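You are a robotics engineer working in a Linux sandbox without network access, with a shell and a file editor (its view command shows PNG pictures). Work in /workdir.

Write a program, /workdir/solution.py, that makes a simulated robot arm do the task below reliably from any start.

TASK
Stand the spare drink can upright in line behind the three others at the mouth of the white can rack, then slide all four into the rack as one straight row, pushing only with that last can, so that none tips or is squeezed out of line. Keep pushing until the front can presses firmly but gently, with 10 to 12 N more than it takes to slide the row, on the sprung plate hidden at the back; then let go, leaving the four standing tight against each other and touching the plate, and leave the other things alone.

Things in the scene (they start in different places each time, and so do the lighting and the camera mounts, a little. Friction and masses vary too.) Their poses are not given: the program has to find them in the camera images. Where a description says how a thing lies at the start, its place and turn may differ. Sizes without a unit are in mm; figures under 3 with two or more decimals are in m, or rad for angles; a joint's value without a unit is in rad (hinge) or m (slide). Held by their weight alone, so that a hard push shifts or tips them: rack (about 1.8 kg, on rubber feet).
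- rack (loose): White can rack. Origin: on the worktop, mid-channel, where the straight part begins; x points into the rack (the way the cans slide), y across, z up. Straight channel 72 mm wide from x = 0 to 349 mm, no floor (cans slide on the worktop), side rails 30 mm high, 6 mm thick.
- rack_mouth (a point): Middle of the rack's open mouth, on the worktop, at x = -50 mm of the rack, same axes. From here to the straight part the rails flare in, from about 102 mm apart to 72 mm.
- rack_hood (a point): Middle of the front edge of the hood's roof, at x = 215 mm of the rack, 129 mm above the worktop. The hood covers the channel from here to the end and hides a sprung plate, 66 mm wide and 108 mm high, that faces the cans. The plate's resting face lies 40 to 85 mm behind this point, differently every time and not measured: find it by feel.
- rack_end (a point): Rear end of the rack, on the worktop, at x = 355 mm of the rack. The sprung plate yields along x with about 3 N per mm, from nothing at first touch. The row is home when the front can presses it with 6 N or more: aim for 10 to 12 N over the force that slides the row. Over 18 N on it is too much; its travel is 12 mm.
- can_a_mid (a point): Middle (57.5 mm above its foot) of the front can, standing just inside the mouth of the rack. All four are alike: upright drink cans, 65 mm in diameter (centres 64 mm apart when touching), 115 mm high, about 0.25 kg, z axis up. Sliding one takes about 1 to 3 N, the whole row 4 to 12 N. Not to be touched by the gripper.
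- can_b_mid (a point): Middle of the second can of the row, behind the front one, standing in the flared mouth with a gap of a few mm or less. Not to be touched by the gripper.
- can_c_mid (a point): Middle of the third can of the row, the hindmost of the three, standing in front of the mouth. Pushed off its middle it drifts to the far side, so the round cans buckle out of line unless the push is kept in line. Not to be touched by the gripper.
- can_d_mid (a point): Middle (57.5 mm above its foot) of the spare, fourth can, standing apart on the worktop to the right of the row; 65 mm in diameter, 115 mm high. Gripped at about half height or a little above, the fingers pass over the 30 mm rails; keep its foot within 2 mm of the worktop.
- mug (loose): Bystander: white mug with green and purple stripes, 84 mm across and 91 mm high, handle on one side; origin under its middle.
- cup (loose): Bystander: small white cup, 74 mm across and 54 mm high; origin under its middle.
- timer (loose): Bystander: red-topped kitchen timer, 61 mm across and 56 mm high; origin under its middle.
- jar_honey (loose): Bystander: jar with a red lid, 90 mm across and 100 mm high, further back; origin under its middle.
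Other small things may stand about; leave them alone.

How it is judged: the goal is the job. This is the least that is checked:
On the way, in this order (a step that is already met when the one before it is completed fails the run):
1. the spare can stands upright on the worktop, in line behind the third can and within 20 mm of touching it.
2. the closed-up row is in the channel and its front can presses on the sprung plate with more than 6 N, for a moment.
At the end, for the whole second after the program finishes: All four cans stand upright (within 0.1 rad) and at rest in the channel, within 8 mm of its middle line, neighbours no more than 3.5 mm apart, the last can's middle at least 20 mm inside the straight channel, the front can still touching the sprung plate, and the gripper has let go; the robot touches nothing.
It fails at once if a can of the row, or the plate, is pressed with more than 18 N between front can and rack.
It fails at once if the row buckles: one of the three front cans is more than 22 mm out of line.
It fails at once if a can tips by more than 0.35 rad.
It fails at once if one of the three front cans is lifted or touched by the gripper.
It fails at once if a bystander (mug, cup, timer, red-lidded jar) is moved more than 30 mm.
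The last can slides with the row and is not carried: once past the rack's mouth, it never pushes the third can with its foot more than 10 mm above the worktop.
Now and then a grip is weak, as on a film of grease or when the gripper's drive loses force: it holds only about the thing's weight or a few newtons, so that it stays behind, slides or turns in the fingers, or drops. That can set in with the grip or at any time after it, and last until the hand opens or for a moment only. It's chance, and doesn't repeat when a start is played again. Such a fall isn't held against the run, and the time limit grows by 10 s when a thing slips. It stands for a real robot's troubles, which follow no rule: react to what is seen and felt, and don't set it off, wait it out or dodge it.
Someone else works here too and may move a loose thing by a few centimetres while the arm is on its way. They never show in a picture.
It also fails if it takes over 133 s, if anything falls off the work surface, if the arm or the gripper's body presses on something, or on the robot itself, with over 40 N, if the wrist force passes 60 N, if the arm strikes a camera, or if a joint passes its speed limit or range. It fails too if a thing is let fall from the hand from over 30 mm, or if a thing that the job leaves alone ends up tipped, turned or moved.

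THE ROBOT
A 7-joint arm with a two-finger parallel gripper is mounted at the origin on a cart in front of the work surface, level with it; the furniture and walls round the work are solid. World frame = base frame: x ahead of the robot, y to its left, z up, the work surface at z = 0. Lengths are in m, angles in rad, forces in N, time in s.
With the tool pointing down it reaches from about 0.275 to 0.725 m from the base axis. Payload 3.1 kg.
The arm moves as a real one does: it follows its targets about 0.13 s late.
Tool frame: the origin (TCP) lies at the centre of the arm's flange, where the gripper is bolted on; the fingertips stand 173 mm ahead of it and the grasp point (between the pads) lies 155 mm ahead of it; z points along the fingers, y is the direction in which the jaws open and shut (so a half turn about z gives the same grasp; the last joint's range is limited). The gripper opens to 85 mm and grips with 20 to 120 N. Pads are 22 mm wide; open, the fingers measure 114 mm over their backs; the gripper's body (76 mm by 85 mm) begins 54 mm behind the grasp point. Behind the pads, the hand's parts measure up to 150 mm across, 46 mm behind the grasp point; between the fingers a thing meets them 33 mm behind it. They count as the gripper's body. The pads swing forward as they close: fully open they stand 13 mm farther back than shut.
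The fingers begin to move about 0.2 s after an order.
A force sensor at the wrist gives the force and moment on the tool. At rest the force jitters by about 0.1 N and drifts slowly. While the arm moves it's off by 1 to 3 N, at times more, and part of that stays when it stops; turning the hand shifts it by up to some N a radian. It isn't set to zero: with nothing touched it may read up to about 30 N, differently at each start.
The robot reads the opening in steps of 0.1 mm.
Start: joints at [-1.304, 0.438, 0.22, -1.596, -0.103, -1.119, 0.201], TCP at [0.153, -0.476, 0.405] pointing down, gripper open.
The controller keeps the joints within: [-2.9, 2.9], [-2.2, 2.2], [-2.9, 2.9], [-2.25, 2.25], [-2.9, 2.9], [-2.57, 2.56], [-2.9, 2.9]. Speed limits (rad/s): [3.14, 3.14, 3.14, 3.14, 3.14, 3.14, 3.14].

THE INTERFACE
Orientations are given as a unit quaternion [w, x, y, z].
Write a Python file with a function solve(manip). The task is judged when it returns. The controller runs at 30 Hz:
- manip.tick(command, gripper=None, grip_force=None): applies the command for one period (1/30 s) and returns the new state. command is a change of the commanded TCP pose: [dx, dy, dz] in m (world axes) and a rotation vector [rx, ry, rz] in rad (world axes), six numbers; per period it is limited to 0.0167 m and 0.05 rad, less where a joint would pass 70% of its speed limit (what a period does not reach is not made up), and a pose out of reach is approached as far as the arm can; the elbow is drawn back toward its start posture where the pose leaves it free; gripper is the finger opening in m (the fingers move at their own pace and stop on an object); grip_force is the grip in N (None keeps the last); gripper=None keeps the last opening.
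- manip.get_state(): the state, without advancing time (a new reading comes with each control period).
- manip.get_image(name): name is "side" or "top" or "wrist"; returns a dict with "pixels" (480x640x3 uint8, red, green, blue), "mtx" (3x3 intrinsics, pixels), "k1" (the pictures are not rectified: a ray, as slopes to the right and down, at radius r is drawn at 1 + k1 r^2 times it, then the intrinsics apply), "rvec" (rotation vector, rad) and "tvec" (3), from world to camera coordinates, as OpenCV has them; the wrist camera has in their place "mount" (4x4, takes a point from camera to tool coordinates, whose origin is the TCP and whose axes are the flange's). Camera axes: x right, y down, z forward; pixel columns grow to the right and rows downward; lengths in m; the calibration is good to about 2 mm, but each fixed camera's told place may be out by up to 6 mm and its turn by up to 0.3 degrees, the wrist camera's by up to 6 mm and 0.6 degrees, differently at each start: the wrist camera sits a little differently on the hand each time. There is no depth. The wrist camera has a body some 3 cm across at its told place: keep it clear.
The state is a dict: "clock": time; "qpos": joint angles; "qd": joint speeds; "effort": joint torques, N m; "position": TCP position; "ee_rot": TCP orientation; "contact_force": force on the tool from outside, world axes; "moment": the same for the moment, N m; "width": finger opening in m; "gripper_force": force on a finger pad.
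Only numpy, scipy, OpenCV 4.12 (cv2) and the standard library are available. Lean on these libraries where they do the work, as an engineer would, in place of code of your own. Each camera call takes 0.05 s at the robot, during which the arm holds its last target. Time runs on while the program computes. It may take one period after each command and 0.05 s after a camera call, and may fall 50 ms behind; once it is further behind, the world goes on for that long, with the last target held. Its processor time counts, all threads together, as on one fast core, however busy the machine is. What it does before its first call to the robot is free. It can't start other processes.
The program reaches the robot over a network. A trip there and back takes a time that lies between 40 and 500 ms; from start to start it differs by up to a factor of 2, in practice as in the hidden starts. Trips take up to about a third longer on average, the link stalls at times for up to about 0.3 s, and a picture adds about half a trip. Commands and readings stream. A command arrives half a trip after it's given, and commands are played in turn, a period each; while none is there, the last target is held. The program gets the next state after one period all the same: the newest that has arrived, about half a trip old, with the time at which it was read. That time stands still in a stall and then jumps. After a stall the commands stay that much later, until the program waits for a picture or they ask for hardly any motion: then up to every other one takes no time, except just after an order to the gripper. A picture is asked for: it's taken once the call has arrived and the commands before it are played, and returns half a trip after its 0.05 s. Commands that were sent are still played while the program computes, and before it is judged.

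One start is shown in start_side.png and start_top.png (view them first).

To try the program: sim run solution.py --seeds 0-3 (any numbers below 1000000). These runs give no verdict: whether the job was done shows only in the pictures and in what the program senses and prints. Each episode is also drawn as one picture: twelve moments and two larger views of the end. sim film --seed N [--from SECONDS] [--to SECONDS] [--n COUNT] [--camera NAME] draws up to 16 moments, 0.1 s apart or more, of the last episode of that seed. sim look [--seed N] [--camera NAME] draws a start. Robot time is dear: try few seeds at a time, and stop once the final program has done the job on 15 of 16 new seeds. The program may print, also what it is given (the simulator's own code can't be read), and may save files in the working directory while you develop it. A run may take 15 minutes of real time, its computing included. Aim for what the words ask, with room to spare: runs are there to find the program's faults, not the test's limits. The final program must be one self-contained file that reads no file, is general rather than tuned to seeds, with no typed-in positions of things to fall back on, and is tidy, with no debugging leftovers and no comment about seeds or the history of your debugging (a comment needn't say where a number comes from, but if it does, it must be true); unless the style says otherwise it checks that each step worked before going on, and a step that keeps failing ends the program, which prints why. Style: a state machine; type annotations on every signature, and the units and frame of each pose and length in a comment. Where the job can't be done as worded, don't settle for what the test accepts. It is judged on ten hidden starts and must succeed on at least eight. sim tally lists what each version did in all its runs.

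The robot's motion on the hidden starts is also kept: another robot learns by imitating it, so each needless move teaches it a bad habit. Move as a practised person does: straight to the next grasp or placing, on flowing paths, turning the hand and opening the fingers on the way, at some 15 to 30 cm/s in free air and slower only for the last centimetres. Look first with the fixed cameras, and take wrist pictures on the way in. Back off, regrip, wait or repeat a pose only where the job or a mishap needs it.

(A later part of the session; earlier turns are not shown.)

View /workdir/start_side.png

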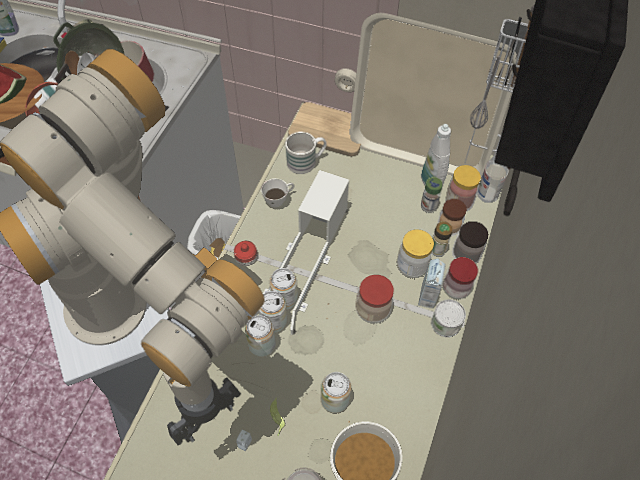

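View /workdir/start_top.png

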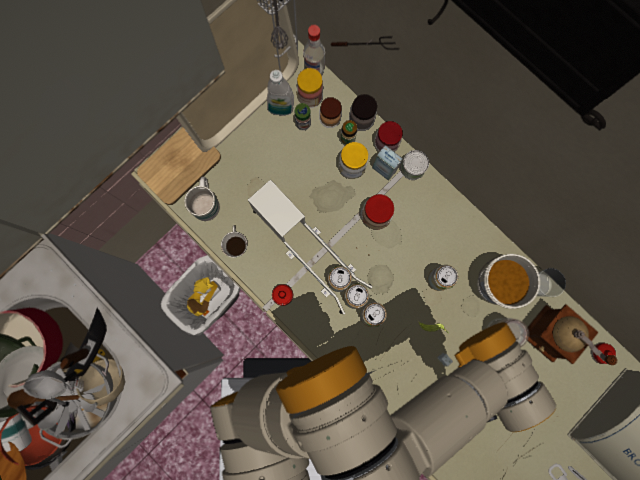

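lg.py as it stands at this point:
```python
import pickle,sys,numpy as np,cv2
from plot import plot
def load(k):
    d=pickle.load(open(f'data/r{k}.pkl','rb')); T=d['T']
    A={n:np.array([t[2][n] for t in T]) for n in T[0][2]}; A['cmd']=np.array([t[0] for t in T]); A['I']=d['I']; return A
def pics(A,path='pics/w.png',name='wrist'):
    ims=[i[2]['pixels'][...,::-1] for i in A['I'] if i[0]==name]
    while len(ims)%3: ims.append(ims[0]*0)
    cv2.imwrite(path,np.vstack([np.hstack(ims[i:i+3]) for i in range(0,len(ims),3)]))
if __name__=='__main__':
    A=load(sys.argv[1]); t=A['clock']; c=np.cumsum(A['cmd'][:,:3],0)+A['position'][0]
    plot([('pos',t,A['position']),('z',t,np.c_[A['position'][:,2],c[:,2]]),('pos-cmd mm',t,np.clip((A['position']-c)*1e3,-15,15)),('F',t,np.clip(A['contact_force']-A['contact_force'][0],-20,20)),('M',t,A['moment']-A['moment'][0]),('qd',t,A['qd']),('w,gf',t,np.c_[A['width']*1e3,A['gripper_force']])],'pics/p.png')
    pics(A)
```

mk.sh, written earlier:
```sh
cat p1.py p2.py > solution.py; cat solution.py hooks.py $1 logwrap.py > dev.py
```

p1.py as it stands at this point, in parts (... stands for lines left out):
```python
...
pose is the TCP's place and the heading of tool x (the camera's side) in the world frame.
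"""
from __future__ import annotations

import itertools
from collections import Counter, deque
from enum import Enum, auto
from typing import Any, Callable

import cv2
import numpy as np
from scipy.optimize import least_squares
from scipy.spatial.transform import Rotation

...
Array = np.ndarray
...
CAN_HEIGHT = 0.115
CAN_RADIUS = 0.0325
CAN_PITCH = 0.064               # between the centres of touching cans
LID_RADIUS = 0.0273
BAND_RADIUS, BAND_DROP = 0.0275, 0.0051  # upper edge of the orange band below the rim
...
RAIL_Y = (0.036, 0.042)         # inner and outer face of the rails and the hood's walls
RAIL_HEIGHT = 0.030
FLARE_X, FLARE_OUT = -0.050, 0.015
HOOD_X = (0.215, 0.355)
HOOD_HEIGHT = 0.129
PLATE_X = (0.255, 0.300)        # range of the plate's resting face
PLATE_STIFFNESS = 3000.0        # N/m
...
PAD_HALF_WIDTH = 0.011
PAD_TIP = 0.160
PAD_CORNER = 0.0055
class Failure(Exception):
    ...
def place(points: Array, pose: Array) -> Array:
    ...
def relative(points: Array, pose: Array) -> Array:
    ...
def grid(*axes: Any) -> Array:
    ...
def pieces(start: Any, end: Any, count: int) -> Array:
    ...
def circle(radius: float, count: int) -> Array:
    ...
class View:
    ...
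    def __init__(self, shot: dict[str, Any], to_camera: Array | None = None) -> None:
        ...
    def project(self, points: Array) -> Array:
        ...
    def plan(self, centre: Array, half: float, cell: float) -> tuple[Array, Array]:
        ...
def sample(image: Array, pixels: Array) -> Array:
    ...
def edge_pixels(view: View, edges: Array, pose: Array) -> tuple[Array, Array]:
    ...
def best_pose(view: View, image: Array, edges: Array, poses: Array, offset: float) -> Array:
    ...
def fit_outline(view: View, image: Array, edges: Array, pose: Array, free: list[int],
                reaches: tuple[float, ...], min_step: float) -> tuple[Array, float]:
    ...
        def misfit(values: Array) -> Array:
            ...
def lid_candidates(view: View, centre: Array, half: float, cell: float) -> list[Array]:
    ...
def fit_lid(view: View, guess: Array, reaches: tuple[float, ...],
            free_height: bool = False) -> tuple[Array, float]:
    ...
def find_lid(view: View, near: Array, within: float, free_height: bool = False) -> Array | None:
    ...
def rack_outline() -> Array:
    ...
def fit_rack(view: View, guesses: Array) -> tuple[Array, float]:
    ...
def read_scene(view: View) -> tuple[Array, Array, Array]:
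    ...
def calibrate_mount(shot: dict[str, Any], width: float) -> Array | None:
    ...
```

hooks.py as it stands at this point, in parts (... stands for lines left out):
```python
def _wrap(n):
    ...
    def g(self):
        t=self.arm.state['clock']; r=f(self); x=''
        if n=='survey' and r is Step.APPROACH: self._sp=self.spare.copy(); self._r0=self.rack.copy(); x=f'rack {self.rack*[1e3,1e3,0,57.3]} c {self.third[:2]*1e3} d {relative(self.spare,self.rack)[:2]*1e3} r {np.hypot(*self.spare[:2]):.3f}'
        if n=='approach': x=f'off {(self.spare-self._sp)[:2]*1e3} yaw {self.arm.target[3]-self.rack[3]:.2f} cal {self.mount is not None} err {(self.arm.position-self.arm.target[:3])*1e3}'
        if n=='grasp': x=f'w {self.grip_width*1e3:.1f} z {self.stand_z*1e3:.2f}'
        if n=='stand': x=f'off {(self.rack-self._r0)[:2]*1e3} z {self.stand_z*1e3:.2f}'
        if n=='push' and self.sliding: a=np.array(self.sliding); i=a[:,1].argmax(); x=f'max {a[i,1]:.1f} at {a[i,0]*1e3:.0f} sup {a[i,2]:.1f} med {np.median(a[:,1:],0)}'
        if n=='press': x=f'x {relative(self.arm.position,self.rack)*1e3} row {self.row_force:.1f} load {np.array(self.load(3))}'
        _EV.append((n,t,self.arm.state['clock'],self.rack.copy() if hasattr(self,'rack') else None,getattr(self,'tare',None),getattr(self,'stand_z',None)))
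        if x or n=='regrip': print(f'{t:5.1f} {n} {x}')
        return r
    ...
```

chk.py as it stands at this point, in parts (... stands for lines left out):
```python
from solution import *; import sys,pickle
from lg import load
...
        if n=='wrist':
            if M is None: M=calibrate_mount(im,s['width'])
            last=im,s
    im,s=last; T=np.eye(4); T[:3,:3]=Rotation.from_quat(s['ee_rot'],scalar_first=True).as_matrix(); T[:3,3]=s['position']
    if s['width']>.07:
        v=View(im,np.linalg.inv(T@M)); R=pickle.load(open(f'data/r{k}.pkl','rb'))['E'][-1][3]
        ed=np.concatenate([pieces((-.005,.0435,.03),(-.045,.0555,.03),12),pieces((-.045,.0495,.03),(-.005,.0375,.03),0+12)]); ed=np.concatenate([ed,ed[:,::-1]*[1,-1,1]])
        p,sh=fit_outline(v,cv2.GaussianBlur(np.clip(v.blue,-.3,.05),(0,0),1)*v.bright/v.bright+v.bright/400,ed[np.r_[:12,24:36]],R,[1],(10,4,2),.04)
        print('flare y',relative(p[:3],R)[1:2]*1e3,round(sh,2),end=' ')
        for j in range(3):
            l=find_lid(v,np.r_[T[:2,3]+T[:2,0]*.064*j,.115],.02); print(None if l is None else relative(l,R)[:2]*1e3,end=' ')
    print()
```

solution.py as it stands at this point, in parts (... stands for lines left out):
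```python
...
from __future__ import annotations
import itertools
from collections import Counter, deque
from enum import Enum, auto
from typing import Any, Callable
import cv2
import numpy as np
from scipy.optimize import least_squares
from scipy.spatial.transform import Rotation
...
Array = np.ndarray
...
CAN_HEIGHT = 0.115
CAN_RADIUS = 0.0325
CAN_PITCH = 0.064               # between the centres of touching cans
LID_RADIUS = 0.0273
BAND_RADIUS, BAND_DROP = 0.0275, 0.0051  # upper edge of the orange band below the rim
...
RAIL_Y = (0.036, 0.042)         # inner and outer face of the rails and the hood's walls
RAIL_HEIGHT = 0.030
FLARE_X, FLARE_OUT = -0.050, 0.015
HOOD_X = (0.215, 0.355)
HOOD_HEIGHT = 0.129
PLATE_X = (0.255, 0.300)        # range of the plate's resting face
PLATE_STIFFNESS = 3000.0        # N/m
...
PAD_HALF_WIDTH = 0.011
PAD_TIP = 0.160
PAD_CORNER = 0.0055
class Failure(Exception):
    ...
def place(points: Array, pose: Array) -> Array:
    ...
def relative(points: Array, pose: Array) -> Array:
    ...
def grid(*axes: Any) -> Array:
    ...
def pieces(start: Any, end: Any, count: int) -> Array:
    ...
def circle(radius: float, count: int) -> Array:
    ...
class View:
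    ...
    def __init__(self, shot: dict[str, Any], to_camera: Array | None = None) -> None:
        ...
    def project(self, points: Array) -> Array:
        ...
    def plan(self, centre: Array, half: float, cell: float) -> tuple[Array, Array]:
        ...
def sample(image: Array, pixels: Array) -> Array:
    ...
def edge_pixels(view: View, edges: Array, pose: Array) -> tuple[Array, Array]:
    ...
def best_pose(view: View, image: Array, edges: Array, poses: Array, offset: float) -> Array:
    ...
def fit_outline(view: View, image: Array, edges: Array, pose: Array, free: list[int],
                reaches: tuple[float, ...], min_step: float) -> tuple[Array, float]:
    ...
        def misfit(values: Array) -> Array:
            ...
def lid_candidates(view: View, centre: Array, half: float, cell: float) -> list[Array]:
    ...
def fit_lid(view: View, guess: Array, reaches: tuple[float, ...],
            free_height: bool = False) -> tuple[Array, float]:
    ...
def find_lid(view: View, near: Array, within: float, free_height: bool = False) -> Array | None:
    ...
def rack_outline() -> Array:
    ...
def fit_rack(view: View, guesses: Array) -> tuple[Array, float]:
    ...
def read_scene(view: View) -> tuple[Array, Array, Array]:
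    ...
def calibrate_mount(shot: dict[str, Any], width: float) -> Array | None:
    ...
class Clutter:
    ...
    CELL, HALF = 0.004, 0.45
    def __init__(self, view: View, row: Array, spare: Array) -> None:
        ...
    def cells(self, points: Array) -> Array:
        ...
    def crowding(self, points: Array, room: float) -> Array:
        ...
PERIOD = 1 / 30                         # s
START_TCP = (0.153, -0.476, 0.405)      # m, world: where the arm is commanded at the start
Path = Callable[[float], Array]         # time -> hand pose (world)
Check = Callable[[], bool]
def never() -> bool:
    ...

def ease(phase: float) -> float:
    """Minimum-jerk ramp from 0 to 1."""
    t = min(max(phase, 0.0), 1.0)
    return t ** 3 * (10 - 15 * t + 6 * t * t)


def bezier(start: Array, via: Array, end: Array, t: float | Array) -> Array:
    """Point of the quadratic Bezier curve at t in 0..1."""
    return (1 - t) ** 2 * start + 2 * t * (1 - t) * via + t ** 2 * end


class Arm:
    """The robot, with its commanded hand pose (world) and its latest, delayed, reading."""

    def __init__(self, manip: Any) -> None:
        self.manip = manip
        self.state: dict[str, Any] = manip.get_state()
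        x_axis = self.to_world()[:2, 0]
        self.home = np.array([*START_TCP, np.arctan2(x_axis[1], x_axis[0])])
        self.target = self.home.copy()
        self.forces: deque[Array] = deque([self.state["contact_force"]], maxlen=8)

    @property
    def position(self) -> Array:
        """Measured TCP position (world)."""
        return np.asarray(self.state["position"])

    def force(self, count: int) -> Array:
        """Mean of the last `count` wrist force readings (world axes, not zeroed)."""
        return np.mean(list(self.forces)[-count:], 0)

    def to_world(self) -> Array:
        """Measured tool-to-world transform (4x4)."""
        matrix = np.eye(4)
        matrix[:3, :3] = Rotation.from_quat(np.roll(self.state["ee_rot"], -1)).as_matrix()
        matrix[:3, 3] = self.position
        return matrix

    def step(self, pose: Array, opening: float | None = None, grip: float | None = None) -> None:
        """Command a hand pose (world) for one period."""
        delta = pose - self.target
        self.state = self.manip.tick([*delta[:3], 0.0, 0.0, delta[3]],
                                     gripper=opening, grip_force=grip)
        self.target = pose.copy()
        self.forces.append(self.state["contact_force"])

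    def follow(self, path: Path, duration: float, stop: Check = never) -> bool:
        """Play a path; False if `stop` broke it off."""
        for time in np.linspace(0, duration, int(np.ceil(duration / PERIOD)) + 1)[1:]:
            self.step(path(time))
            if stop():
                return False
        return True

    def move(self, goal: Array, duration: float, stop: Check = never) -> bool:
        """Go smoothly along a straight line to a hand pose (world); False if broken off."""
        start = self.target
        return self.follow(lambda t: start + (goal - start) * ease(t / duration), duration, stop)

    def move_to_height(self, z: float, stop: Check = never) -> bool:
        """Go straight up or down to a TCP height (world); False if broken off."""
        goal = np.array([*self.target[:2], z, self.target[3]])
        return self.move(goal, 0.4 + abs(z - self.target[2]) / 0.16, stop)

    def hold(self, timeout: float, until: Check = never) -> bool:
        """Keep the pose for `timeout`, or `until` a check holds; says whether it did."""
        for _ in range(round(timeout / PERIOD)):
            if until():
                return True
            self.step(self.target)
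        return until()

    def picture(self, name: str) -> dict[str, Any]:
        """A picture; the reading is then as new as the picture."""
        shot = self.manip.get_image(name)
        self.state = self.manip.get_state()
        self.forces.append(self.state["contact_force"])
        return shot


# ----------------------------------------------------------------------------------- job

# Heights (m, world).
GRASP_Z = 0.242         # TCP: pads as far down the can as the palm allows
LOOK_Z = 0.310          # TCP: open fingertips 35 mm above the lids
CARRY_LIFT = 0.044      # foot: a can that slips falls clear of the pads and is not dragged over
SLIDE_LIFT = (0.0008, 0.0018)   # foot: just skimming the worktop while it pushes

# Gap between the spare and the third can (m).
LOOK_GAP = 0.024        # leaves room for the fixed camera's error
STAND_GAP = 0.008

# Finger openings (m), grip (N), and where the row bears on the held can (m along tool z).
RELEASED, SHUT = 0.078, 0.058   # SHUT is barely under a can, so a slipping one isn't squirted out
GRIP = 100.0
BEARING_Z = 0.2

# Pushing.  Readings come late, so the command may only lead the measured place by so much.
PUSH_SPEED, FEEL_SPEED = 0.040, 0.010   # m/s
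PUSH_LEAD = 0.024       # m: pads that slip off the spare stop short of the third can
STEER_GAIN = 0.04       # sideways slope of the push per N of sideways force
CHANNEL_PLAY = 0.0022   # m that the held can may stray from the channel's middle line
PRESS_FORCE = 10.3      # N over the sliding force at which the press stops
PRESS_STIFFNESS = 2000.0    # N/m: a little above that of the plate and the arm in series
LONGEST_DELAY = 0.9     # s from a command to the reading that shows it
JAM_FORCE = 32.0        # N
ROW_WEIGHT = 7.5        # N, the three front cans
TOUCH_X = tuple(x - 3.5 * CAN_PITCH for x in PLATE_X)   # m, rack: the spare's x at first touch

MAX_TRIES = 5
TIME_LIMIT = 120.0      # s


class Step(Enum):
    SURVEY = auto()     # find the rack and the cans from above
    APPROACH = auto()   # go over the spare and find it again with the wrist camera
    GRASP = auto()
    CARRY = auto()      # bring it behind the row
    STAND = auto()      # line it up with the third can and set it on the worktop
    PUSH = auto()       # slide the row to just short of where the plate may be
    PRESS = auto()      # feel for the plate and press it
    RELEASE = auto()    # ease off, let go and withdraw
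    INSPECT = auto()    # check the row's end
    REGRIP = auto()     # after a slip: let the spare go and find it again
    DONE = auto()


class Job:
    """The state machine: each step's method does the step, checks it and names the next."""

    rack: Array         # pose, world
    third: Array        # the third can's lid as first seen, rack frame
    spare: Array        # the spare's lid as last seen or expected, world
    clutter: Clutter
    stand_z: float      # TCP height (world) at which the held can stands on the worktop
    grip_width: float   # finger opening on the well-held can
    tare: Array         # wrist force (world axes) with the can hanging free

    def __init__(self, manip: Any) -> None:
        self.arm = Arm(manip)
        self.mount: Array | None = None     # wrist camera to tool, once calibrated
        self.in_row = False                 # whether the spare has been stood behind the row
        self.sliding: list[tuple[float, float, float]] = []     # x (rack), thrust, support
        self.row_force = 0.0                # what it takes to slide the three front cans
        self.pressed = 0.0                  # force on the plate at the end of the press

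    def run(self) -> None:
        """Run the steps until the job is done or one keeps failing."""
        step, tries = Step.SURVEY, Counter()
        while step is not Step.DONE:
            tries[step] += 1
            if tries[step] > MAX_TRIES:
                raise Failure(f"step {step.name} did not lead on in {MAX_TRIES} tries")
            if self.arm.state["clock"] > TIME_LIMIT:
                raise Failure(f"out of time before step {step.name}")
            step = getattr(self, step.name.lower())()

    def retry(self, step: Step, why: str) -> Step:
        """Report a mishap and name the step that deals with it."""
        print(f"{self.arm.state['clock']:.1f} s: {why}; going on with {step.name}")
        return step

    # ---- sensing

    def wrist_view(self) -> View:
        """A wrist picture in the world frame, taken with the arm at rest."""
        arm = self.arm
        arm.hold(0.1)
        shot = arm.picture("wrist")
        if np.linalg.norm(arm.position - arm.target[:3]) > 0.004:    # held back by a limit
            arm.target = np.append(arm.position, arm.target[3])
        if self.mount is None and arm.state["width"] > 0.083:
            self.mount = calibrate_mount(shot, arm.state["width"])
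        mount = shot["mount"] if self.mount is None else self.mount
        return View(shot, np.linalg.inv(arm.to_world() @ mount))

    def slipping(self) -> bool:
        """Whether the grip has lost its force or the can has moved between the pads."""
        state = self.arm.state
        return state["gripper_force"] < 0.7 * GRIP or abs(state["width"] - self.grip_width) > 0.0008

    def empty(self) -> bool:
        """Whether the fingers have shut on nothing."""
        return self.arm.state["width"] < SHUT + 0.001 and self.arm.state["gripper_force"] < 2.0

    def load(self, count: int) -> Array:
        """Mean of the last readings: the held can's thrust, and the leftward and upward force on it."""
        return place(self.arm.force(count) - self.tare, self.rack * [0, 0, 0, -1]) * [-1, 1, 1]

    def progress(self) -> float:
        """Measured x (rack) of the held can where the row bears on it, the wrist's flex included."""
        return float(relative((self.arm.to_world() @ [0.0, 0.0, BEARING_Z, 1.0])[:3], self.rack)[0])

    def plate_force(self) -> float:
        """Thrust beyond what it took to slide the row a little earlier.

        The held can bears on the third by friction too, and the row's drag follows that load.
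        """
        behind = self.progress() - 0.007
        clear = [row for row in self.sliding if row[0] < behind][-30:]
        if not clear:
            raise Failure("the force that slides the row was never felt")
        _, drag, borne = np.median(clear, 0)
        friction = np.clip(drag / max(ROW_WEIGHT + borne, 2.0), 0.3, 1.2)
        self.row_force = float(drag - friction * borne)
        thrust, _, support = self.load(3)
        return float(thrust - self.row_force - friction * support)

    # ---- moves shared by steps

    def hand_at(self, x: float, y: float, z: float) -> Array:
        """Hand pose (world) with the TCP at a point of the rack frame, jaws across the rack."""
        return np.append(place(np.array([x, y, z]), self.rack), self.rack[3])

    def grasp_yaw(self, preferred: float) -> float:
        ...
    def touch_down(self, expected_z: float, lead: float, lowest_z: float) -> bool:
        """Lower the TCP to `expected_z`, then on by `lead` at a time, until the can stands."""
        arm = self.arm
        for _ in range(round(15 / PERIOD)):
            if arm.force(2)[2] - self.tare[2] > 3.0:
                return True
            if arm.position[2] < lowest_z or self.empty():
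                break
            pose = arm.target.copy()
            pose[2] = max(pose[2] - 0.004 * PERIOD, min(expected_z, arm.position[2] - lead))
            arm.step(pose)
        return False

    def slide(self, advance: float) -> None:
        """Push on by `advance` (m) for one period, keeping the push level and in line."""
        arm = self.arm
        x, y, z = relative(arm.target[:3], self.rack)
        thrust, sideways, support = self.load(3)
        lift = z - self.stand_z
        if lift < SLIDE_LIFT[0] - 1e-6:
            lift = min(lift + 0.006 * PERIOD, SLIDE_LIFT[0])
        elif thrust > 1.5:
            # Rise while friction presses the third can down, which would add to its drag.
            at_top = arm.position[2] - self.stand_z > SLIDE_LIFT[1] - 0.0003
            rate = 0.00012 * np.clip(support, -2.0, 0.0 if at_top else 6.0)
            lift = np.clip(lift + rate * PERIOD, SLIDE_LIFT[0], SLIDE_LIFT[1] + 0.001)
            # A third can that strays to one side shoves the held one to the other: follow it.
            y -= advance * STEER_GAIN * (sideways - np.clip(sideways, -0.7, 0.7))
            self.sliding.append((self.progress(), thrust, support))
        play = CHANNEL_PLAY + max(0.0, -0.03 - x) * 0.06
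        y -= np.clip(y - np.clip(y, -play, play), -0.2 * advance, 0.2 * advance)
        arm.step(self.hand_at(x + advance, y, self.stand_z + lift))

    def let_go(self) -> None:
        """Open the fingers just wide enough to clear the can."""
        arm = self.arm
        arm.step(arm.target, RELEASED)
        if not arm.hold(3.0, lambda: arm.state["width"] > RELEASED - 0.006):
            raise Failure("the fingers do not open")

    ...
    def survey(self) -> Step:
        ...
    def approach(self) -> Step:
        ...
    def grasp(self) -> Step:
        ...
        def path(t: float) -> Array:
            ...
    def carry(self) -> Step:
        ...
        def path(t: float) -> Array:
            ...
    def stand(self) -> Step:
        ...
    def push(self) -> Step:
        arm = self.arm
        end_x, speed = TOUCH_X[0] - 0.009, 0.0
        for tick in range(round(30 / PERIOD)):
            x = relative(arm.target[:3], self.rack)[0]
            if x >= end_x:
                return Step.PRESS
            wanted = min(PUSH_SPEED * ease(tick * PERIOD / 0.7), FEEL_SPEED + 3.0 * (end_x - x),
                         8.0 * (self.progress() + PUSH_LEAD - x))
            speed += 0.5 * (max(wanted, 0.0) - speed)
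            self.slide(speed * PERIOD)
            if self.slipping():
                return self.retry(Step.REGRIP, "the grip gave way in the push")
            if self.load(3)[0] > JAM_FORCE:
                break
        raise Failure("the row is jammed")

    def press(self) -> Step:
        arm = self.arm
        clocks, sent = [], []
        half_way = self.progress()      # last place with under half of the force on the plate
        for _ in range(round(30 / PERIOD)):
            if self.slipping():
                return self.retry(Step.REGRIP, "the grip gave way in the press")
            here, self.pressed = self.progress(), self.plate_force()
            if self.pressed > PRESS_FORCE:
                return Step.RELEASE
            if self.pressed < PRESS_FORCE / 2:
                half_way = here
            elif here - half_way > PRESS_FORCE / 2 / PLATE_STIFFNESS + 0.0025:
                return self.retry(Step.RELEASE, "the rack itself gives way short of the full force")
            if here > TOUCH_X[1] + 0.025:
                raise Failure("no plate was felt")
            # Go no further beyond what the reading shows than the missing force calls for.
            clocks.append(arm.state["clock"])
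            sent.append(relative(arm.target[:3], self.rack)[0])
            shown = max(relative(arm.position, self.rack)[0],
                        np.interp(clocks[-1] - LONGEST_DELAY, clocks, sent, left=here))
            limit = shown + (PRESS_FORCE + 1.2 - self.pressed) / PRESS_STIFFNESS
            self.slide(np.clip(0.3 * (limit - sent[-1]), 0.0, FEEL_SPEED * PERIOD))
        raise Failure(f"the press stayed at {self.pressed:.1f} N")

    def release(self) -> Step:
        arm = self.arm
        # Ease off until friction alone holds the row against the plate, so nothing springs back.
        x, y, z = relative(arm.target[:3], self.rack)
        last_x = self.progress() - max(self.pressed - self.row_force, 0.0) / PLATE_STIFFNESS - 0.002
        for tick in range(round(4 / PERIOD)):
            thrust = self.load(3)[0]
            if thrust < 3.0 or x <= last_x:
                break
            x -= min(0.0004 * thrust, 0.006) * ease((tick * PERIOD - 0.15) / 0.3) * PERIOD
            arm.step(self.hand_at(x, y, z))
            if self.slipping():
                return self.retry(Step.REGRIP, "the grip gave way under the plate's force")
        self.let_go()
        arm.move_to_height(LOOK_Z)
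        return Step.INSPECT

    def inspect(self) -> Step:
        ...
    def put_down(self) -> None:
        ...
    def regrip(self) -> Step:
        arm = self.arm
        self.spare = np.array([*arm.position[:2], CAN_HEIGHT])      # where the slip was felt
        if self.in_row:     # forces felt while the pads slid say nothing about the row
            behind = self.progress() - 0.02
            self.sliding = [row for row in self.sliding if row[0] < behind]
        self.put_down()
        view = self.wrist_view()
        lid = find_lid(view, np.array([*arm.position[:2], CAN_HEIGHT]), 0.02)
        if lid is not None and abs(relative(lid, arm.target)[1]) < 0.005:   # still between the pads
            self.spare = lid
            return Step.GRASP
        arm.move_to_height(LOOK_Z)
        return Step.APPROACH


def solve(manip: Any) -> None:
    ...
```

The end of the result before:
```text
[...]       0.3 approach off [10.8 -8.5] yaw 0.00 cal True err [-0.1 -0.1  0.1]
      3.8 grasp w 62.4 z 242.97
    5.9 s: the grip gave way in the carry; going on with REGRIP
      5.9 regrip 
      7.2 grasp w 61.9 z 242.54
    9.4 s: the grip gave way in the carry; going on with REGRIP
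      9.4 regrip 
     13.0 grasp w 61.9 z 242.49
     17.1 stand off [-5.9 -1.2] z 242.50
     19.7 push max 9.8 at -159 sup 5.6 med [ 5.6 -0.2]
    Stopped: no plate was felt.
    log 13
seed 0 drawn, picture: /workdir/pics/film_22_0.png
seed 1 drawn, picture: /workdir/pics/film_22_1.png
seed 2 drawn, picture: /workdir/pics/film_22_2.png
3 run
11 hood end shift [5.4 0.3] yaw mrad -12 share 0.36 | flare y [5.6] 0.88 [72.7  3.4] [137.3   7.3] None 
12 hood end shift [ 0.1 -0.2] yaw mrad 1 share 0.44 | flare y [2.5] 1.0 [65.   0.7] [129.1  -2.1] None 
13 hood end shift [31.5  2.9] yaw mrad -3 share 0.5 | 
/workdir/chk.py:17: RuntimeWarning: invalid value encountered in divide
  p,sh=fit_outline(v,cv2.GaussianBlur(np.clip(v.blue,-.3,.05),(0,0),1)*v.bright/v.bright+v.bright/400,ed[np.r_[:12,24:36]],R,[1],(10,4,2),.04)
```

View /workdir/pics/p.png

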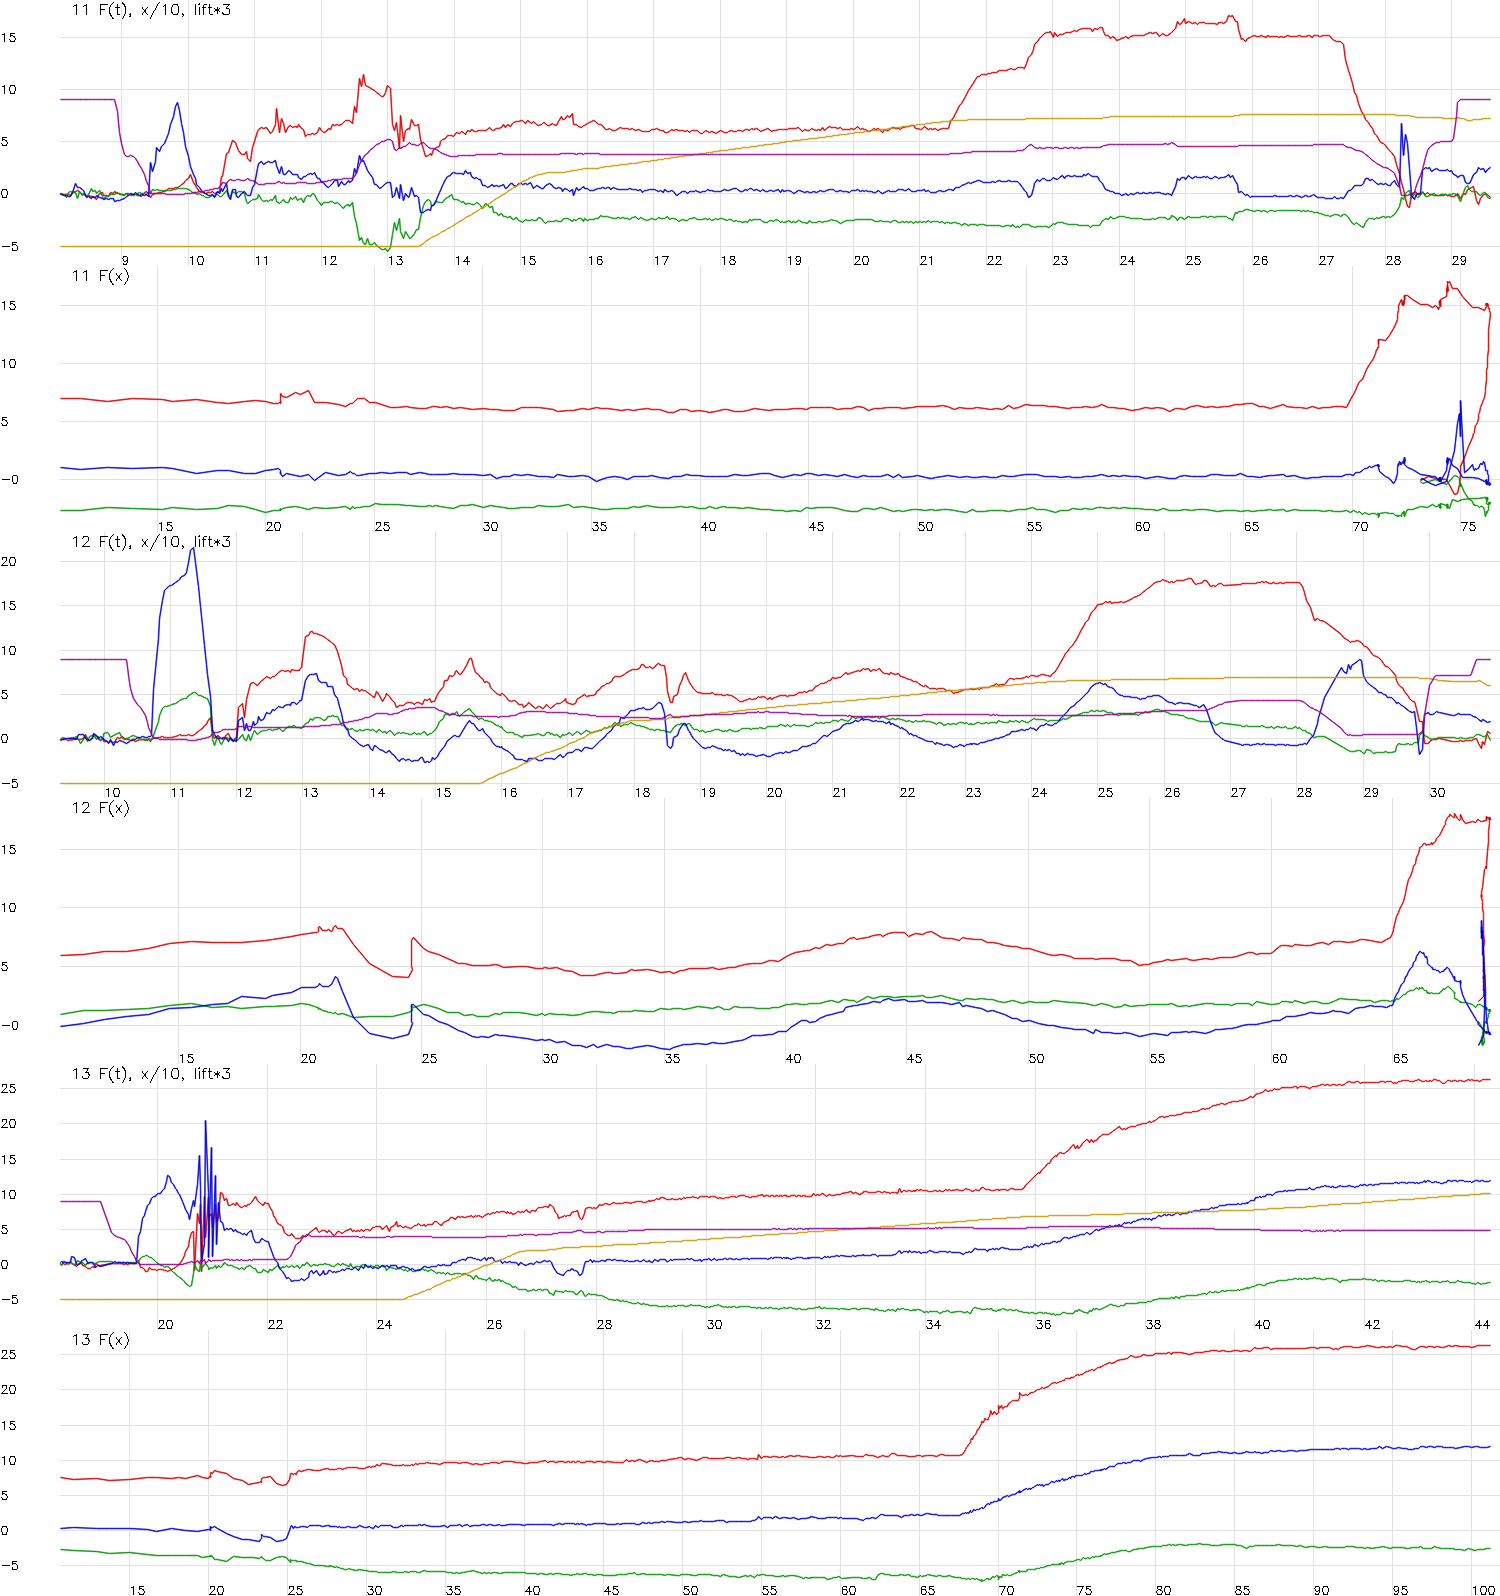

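```bash
cd /workdir; cat > pm.py <<'E'
from lg import *
from scipy.spatial.transform import Rotation as Ro
from solution import relative
pan=[]
for k in sys.argv[1:]:
    A=load(k); E=pickle.load(open(f'data/r{k}.pkl','rb'))['E']; e=[e for e in E if e[0]=='push'][0]; t=A['clock']; m=(t>e[1]+.5)&(A['gripper_force']>50)
    s=[i[3] for i in A['I'] if i[0]=='wrist' and i[3]['clock']<e[1]][-1]
    R=Ro.from_euler('z',e[3][3]).as_matrix(); F=(A['contact_force']-e[4])@R*[-1,1,1]; M=(A['moment']-s['moment'])@R
    B=relative(A['position']+Ro.from_quat(A['ee_rot'],scalar_first=True).apply([0,0,.2]),e[3])*1e3
    pan+=[(f'{k} thrust/2(r) Fy(g) Mz/R(b) y(o) Fz/2(m)',B[m,0],np.clip(np.c_[F[m,0]/2,F[m,1],M[m,2]/.032,B[m,1],F[m,2]/2],-8,10))]
plot(pan,'pics/p.png',H=max(200,min(300,1700//len(pan))))
E
python3 pm.py 7 8 9 10 11 12 13; python3 - <<'E'
from lg import *
A=load(13); t=A['clock']; last=None
for i in np.nonzero((t>5.3)&(t<16))[0]:
    k=(round(A['width'][i]*1e3,1),round(A['gripper_force'][i]/15))
    if k!=last and k[0]<65: print(round(t[i],2),k[0],round(A['gripper_force'][i]),round(A['position'][i,2]*1e3,1),round(A['contact_force'][i,2],1),end=' | ')
    last=k
E
```

View /workdir/pics/p.png

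```text
5.7 62.4 109 243.1 -11.8 | 5.87 62.3 99 242.9 -6.4 | 5.9 62.3 80 242.4 -2.6 | 5.93 62.6 64 242.3 -11.7 | 5.96 63.2 25 242.1 -9.6 | 6.0 63.5 8 241.8 -10.2 | 6.02 63.5 6 241.7 -10.2 | 6.05 63.6 6 241.7 -10.0 | 6.46 64.9 0 242.6 -10.6 | 8.21 63.0 34 241.9 16.2 | 8.25 61.9 109 242.9 -11.5 | 8.28 61.9 113 242.4 14.7 | 8.32 61.9 109 242.5 -8.7 | 9.35 62.3 86 285.3 -12.3 | 9.38 63.2 27 285.9 -12.5 | 9.42 63.2 20 286.4 -12.5 | 9.48 61.3 111 287.0 -13.1 | 12.35 62.8 43 249.2 -11.7 | 14.13 62.2 92 242.3 13.3 | 14.17 61.9 111 243.1 -10.5 |
```

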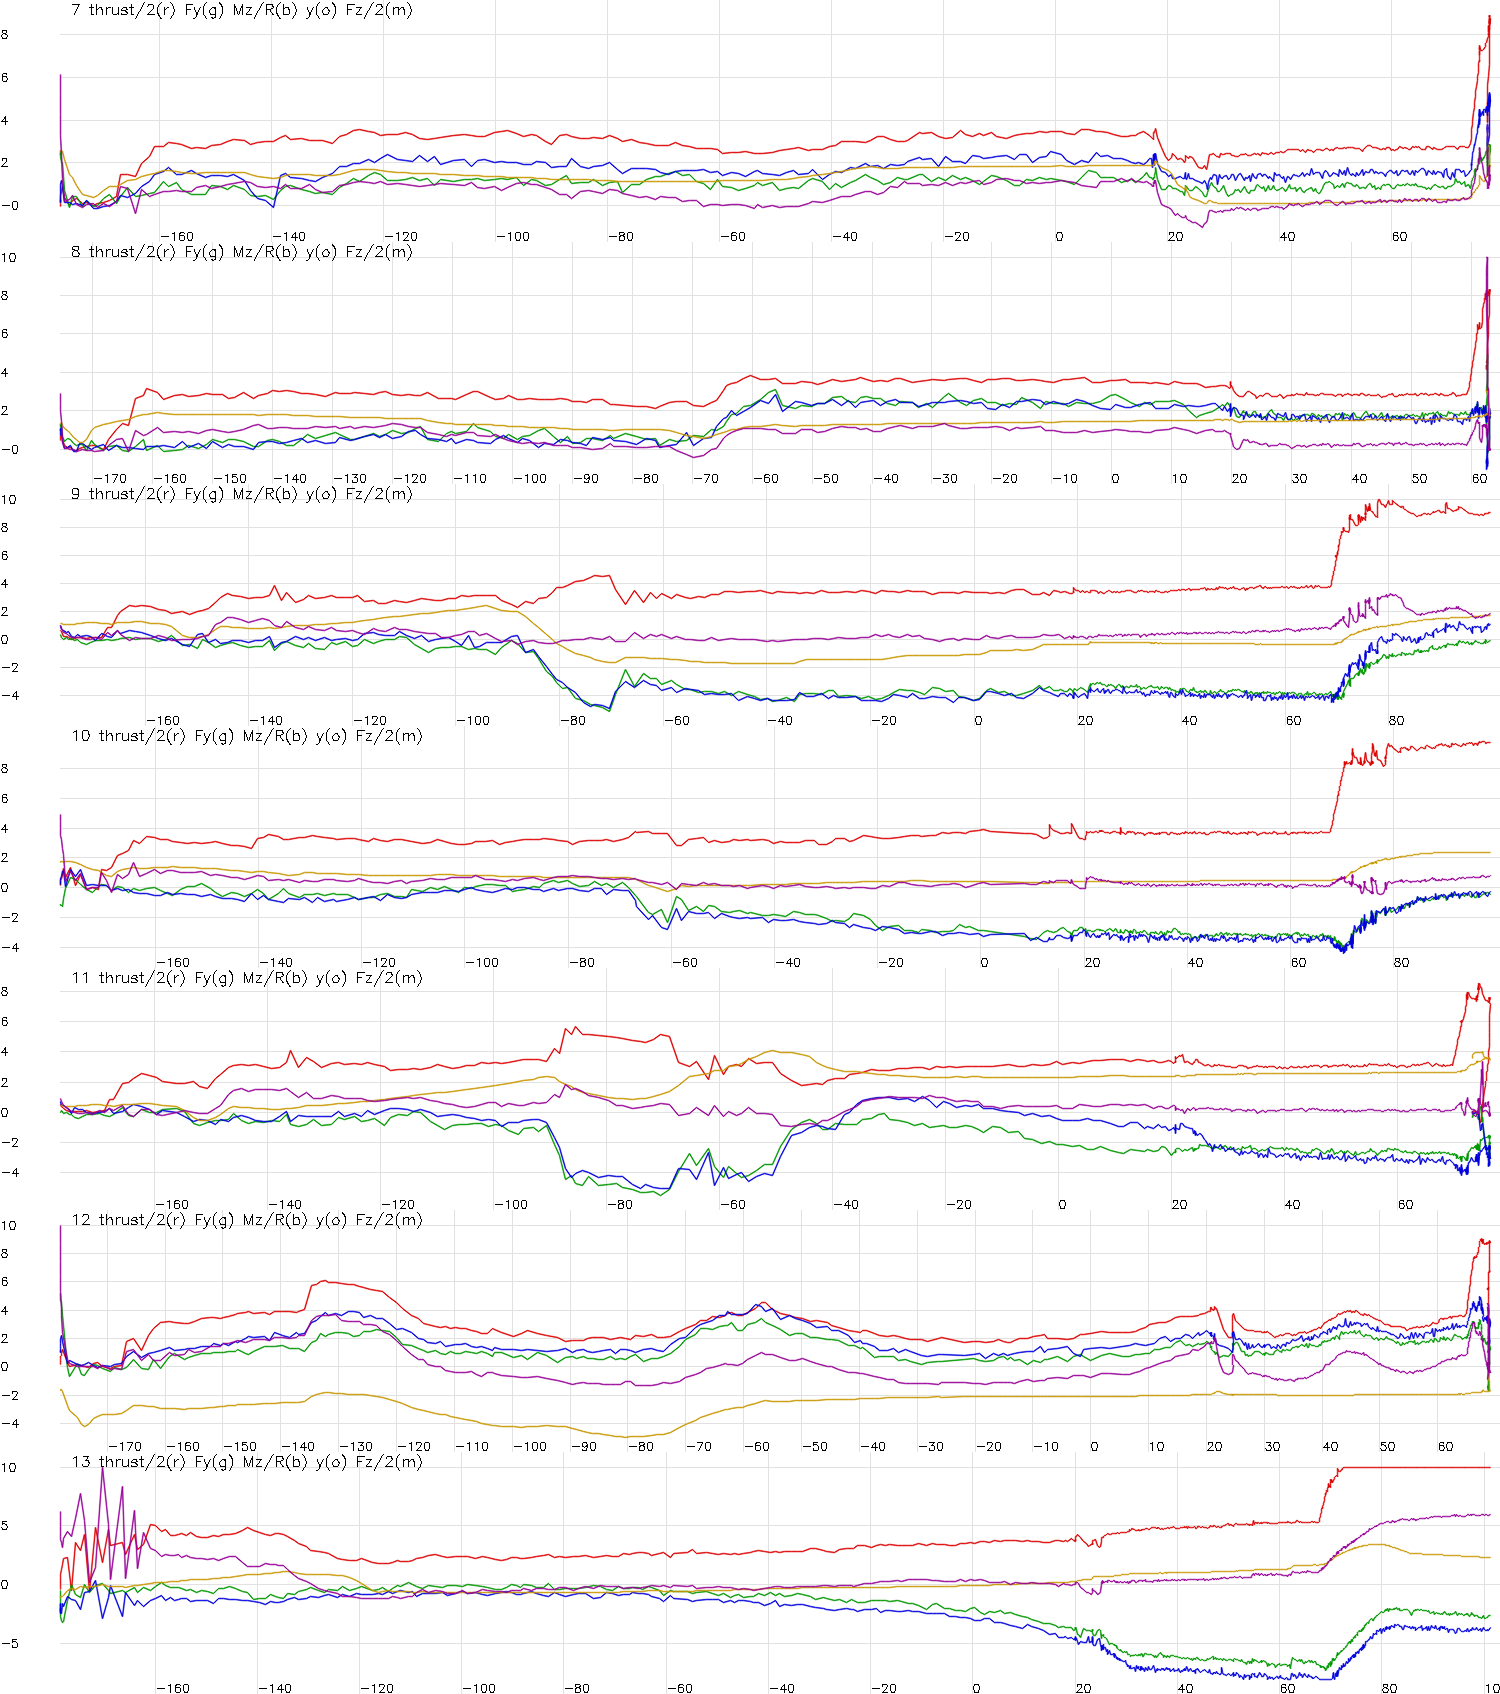

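```bash
cd /workdir; python3 - <<'E'
s=open('p2.py').read()
def rep(a,b):
    global s
    assert a in s,a
    s=s.replace(a,b)
rep('''        self.forces: deque[Array] = deque([self.state["contact_force"]], maxlen=8)
''','''        self.wrenches: deque[Array] = deque(maxlen=4)
        self.take(self.state)

    def take(self, state: dict[str, Any]) -> None:
        """Keep a new reading."""
        self.state = state
        self.wrenches.append(np.append(state["contact_force"], state["moment"][2]))
''')
rep('''    def force(self, count: int) -> Array:
        """Mean of the last `count` wrist force readings (world axes, not zeroed)."""
        return np.mean(list(self.forces)[-count:], 0)''','''    def wrench(self, count: int) -> Array:
        """Mean of the last `count` readings of [fx, fy, fz, mz] (N, N m; world axes; not zeroed)."""
        return np.mean(list(self.wrenches)[-count:], 0)''')
rep('''        self.state = self.manip.tick([*delta[:3], 0.0, 0.0, delta[3]],
                                     gripper=opening, grip_force=grip)
        self.target = pose.copy()
        self.forces.append(self.state["contact_force"])
''','''        self.take(self.manip.tick([*delta[:3], 0.0, 0.0, delta[3]], gripper=opening, grip_force=grip))
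        self.target = pose.copy()
''')
rep('''        self.state = self.manip.get_state()
        self.forces.append(self.state["contact_force"])
''','''        self.take(self.manip.get_state())
''')
s=s.replace("arm.force(","arm.wrench(")
rep("# wrist force (world axes) with","# wrist wrench with")
a=s.index("    def load(self"); b=s.index("    def progress")
s=s[:a]+'''    def load(self) -> Load:
        """What the held can feels now."""
        wrench = self.arm.wrench(3) - self.tare
        forward, left, up = place(wrench[:3], self.rack * [0, 0, 0, -1])
        return Load(-forward, left, up, wrench[3] / CAN_RADIUS)

'''+s[b:]
rep('''class Job:''','''class Load(NamedTuple):
    """Forces on the held can (N, rack axes)."""

    thrust: float       # against the push
    left: float
    up: float
    twist: float        # at the can's wall, turning it anticlockwise


class Job:''')
a=s.index("    def plate_force"); b=s.index("    # ---- moves shared")
s=s[:a]+'''    def plate_force(self) -> float:
        """Thrust beyond what it takes to slide the row, as felt a little earlier.

        That drag grows as the held can bears down on the third, and as cans rub on the rails.
        """
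        behind = self.progress() - 0.007
        clear = [load for x, load in self.sliding if x < behind][-30:]
        if not clear:
            raise Failure("the force that slides the row was never felt")
        before, now = Load(*np.median(clear, 0)), self.load()
        drag = before.thrust - RAIL_DRAG * abs(before.left)
        friction = np.clip(drag / max(ROW_WEIGHT + before.up, 2.0), 0.3, 1.2)
        self.row_force = float(drag - friction * before.up)
        rubbing = RAIL_DRAG * min(abs(now.left), abs(before.left))
        return float(now.thrust - self.row_force - friction * now.up - rubbing)

'''+s[b:]
rep("self.sliding: list[tuple[float, float, float]] = []     # x (rack), thrust, support","self.sliding: list[tuple[float, Load]] = []     # loads felt in the push, by x (rack)")
rep("[row for row in self.sliding if row[0] < behind]\n        self.put","[(x, load) for x, load in self.sliding if x < behind]\n        self.put")
a=s.index("    def slide(self"); b=s.index("    def let_go")
s=s[:a]+'''    def slide(self, advance: float, shift: float = 0.0, turn: float = 0.0) -> None:
        """One period of pushing: go on and left by so much (m, rack) and turn the can (rad)."""
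        arm, load = self.arm, self.load()
        lift = arm.target[2] - self.stand_z
        if load.thrust > 1.5:
            # Rise while friction presses the third can down, which would add to its drag.
            at_top = arm.position[2] - self.stand_z > SLIDE_LIFT[1] - 0.0002
            rate = 0.00012 * np.clip(load.up, -2.0, 0.0 if at_top else 6.0)
            lift = np.clip(lift + rate * PERIOD, SLIDE_LIFT[0], SLIDE_LIFT[1] + 0.001)
            self.sliding.append((self.progress(), load))
        pose = arm.target + np.append(place(np.array([advance, shift, 0.0]), self.rack * [0, 0, 0, 1]), turn)
        pose[2] = self.stand_z + lift
        arm.step(pose)

'''+s[b:]
rep('''        end_x, speed = TOUCH_X[0] - 0.009, 0.0
''','''        x, y, _ = relative(arm.target[:3], self.rack)
        arm.move(self.hand_at(x, y, self.stand_z + np.mean(SLIDE_LIFT)), 0.2)
        end_x, speed, line = TOUCH_X[0] - 0.009, 0.0, 0.0
''')
rep('''            x = relative(arm.target[:3], self.rack)[0]
            if x >= end_x''','''            x, y, _ = relative(arm.target[:3], self.rack)
            if x >= end_x''')
rep('''            self.slide(speed * PERIOD)
''','''            # Merge from behind the third can onto the middle line, and give way to a rail: its
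            # push, unlike the third can's friction, comes without a matching twist.
            advance, load = speed * PERIOD, self.load()
            if x > -0.02:
                line += 0.03 * advance * beyond(load.left - load.twist, 2.0)
            self.slide(advance, (line - y) * advance / max(FLARE_X - x, 0.01))
''')
rep("self.load(3)[0] > JAM","self.load().thrust > JAM")
rep("thrust = self.load(3)[0]\n            if thrust < 3.0","thrust = self.load().thrust\n            if thrust < 3.0")
rep('''            self.slide(np.clip(0.3 * (limit - sent[-1]), 0.0, FEEL_SPEED * PERIOD))
''','''            # Cans that rub on the rails wind each other up like gears and drag at the loose rack:
            # against the plate, let the held one turn with them.
            turn = 0.0
            if self.pressed > TOUCH_FORCE:
                turned = arm.target[3] - self.rack[3]
                turn = np.clip(0.015 * PERIOD * beyond(self.load().twist, 1.0), -0.2 - turned, 0.2 - turned)
            self.slide(np.clip(0.3 * (limit - sent[-1]), 0.0, FEEL_SPEED * PERIOD), turn=turn)
''')
rep("half_way = self.progress()      # last place with under half of the force on the plate","touch = self.progress()         # the last place where the plate was hardly felt")
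rep('''            if self.pressed < PRESS_FORCE / 2:
                half_way = here
            elif here - half_way > PRESS_FORCE / 2 / PLATE_STIFFNESS + 0.0025:''','''            if self.pressed < TOUCH_FORCE:
                touch = here
            elif here - touch > PRESS_FORCE / PLATE_STIFFNESS + 0.0025:''')
rep("        x, y, z = relative(arm.target[:3], self.rack)\n        last_x","        x = relative(arm.target[:3], self.rack)[0]\n        last_x")
rep('''            x -= min(0.0004 * thrust, 0.006) * ease((tick * PERIOD - 0.15) / 0.3) * PERIOD
            arm.step(self.hand_at(x, y, z))''','''            back = min(0.0004 * thrust, 0.006) * ease((tick * PERIOD - 0.15) / 0.3) * PERIOD
            x -= back
            self.slide(-back)''')
rep('''STEER_GAIN = 0.04       # sideways slope of the push per N of sideways force
CHANNEL_PLAY = 0.0022   # m that the held can may stray from the channel's middle line
''','''TOUCH_FORCE = 3.0       # N over the sliding force that means the plate is met
RAIL_DRAG = 0.45        # drag of the rails per N of sideways force
''')
rep("SLIDE_LIFT = (0.0008, 0.0018)","SLIDE_LIFT = (0.0007, 0.0019)")
rep('''def bezier(''','''def beyond(value: float, band: float) -> float:
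    """The part of `value` outside -band..band."""
    return float(value - np.clip(value, -band, band))


def bezier(''')
open('p2.py','w').write(s)
E
sed -i 's/from typing import Any, Callable/from typing import Any, Callable, NamedTuple/' p1.py
sed -i 's/a=np.array(self.sliding);/a=np.array([(x,l.thrust,l.up,l.left) for x,l in self.sliding]);/; s/{np.array(self.load(3))}/{np.array(self.load())} turn {self.arm.target[3]-self.rack[3]:.2f}/' hooks.py
sed -i 's/-e\[4\])/-e[4][:3])/' pq.py pm.py; sed -i 's/\*v.bright\/v.bright//' chk.py
sh mk.sh; sim run dev.py --seeds 1-2; python3 chk.py 14 15; python3 pq.py 14 15
```

View /workdir/pics/p.png

```text
seed 1: ran (34.89 s, 0.57 s of it while the program computed)
  peaks (forces smoothed over 0.04 s; joint_speed as a share of its limit): {'wrist_N': 21.03, 'joint_speed': 0.27}
  printed:
      0.0 survey rack [ 476.3 -212.3    0.    53.1] c [-104.5    0.7] d [ -92.2 -144.2] r 0.653
      0.3 approach off [ 3.7 -7.6] yaw 0.00 cal True err [-0.2 -0.1  0.2]
      3.8 grasp w 61.9 z 242.83
      7.5 stand off [ 3.7 -8.6] z 242.88
      9.8 push max 10.3 at -85 sup 2.8 med [ 7.3  2.5 -1.6]
     15.5 press x [ 74.3   0.2 245.3] row 4.6 load [19.7 -2.1  6.2 -0. ] turn -0.02
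    Done: plate pressed with 10.3 N over the 4.6 N that slide the row; last gap 0.5 mm.
    log 14
seed 2: ran (35.88 s, 0.58 s of it while the program computed)
  peaks (forces smoothed over 0.04 s; joint_speed as a share of its limit): {'wrist_N': 19.15, 'joint_speed': 0.21}; upsets: ['can_d was moved 19 mm at 2.9 s']
  printed:
      0.0 survey rack [ 411.3 -295.3    0.    37.3] c [-105.9   -1.2] d [  89.9 -145.5] r 0.673
      0.3 approach off [10.8 -8.4] yaw 0.00 cal True err [-0.1 -0.1  0.1]
      4.0 grasp w 62.4 z 242.97
      9.1 stand off [-6.2 -1.1] z 243.06
     11.4 push max 8.9 at 4 sup 0.6 med [ 6.4  0.3 -0.7]
     17.3 press x [ 73.3   0.4 244.7] row 5.7 load [18.9 -1.1  3.1 -2.4] turn -0.08
    Done: plate pressed with 10.3 N over the 5.7 N that slide the row; last gap 1.9 mm.
    log 15
seed 1 drawn, picture: /workdir/pics/film_24_1.png
seed 2 drawn, picture: /workdir/pics/film_24_2.png
2 run
14 hood end shift [2.4 0.1] yaw mrad -8 share 0.39 | flare y [3.4] 1.0 [70.7  0.6] [135.    6.1] None 
15 hood end shift [ 0.  -0.1] yaw mrad 2 share 0.46 | flare y [-2.3] 1.0 [68.   0.1] [133.8   2.7] None
```

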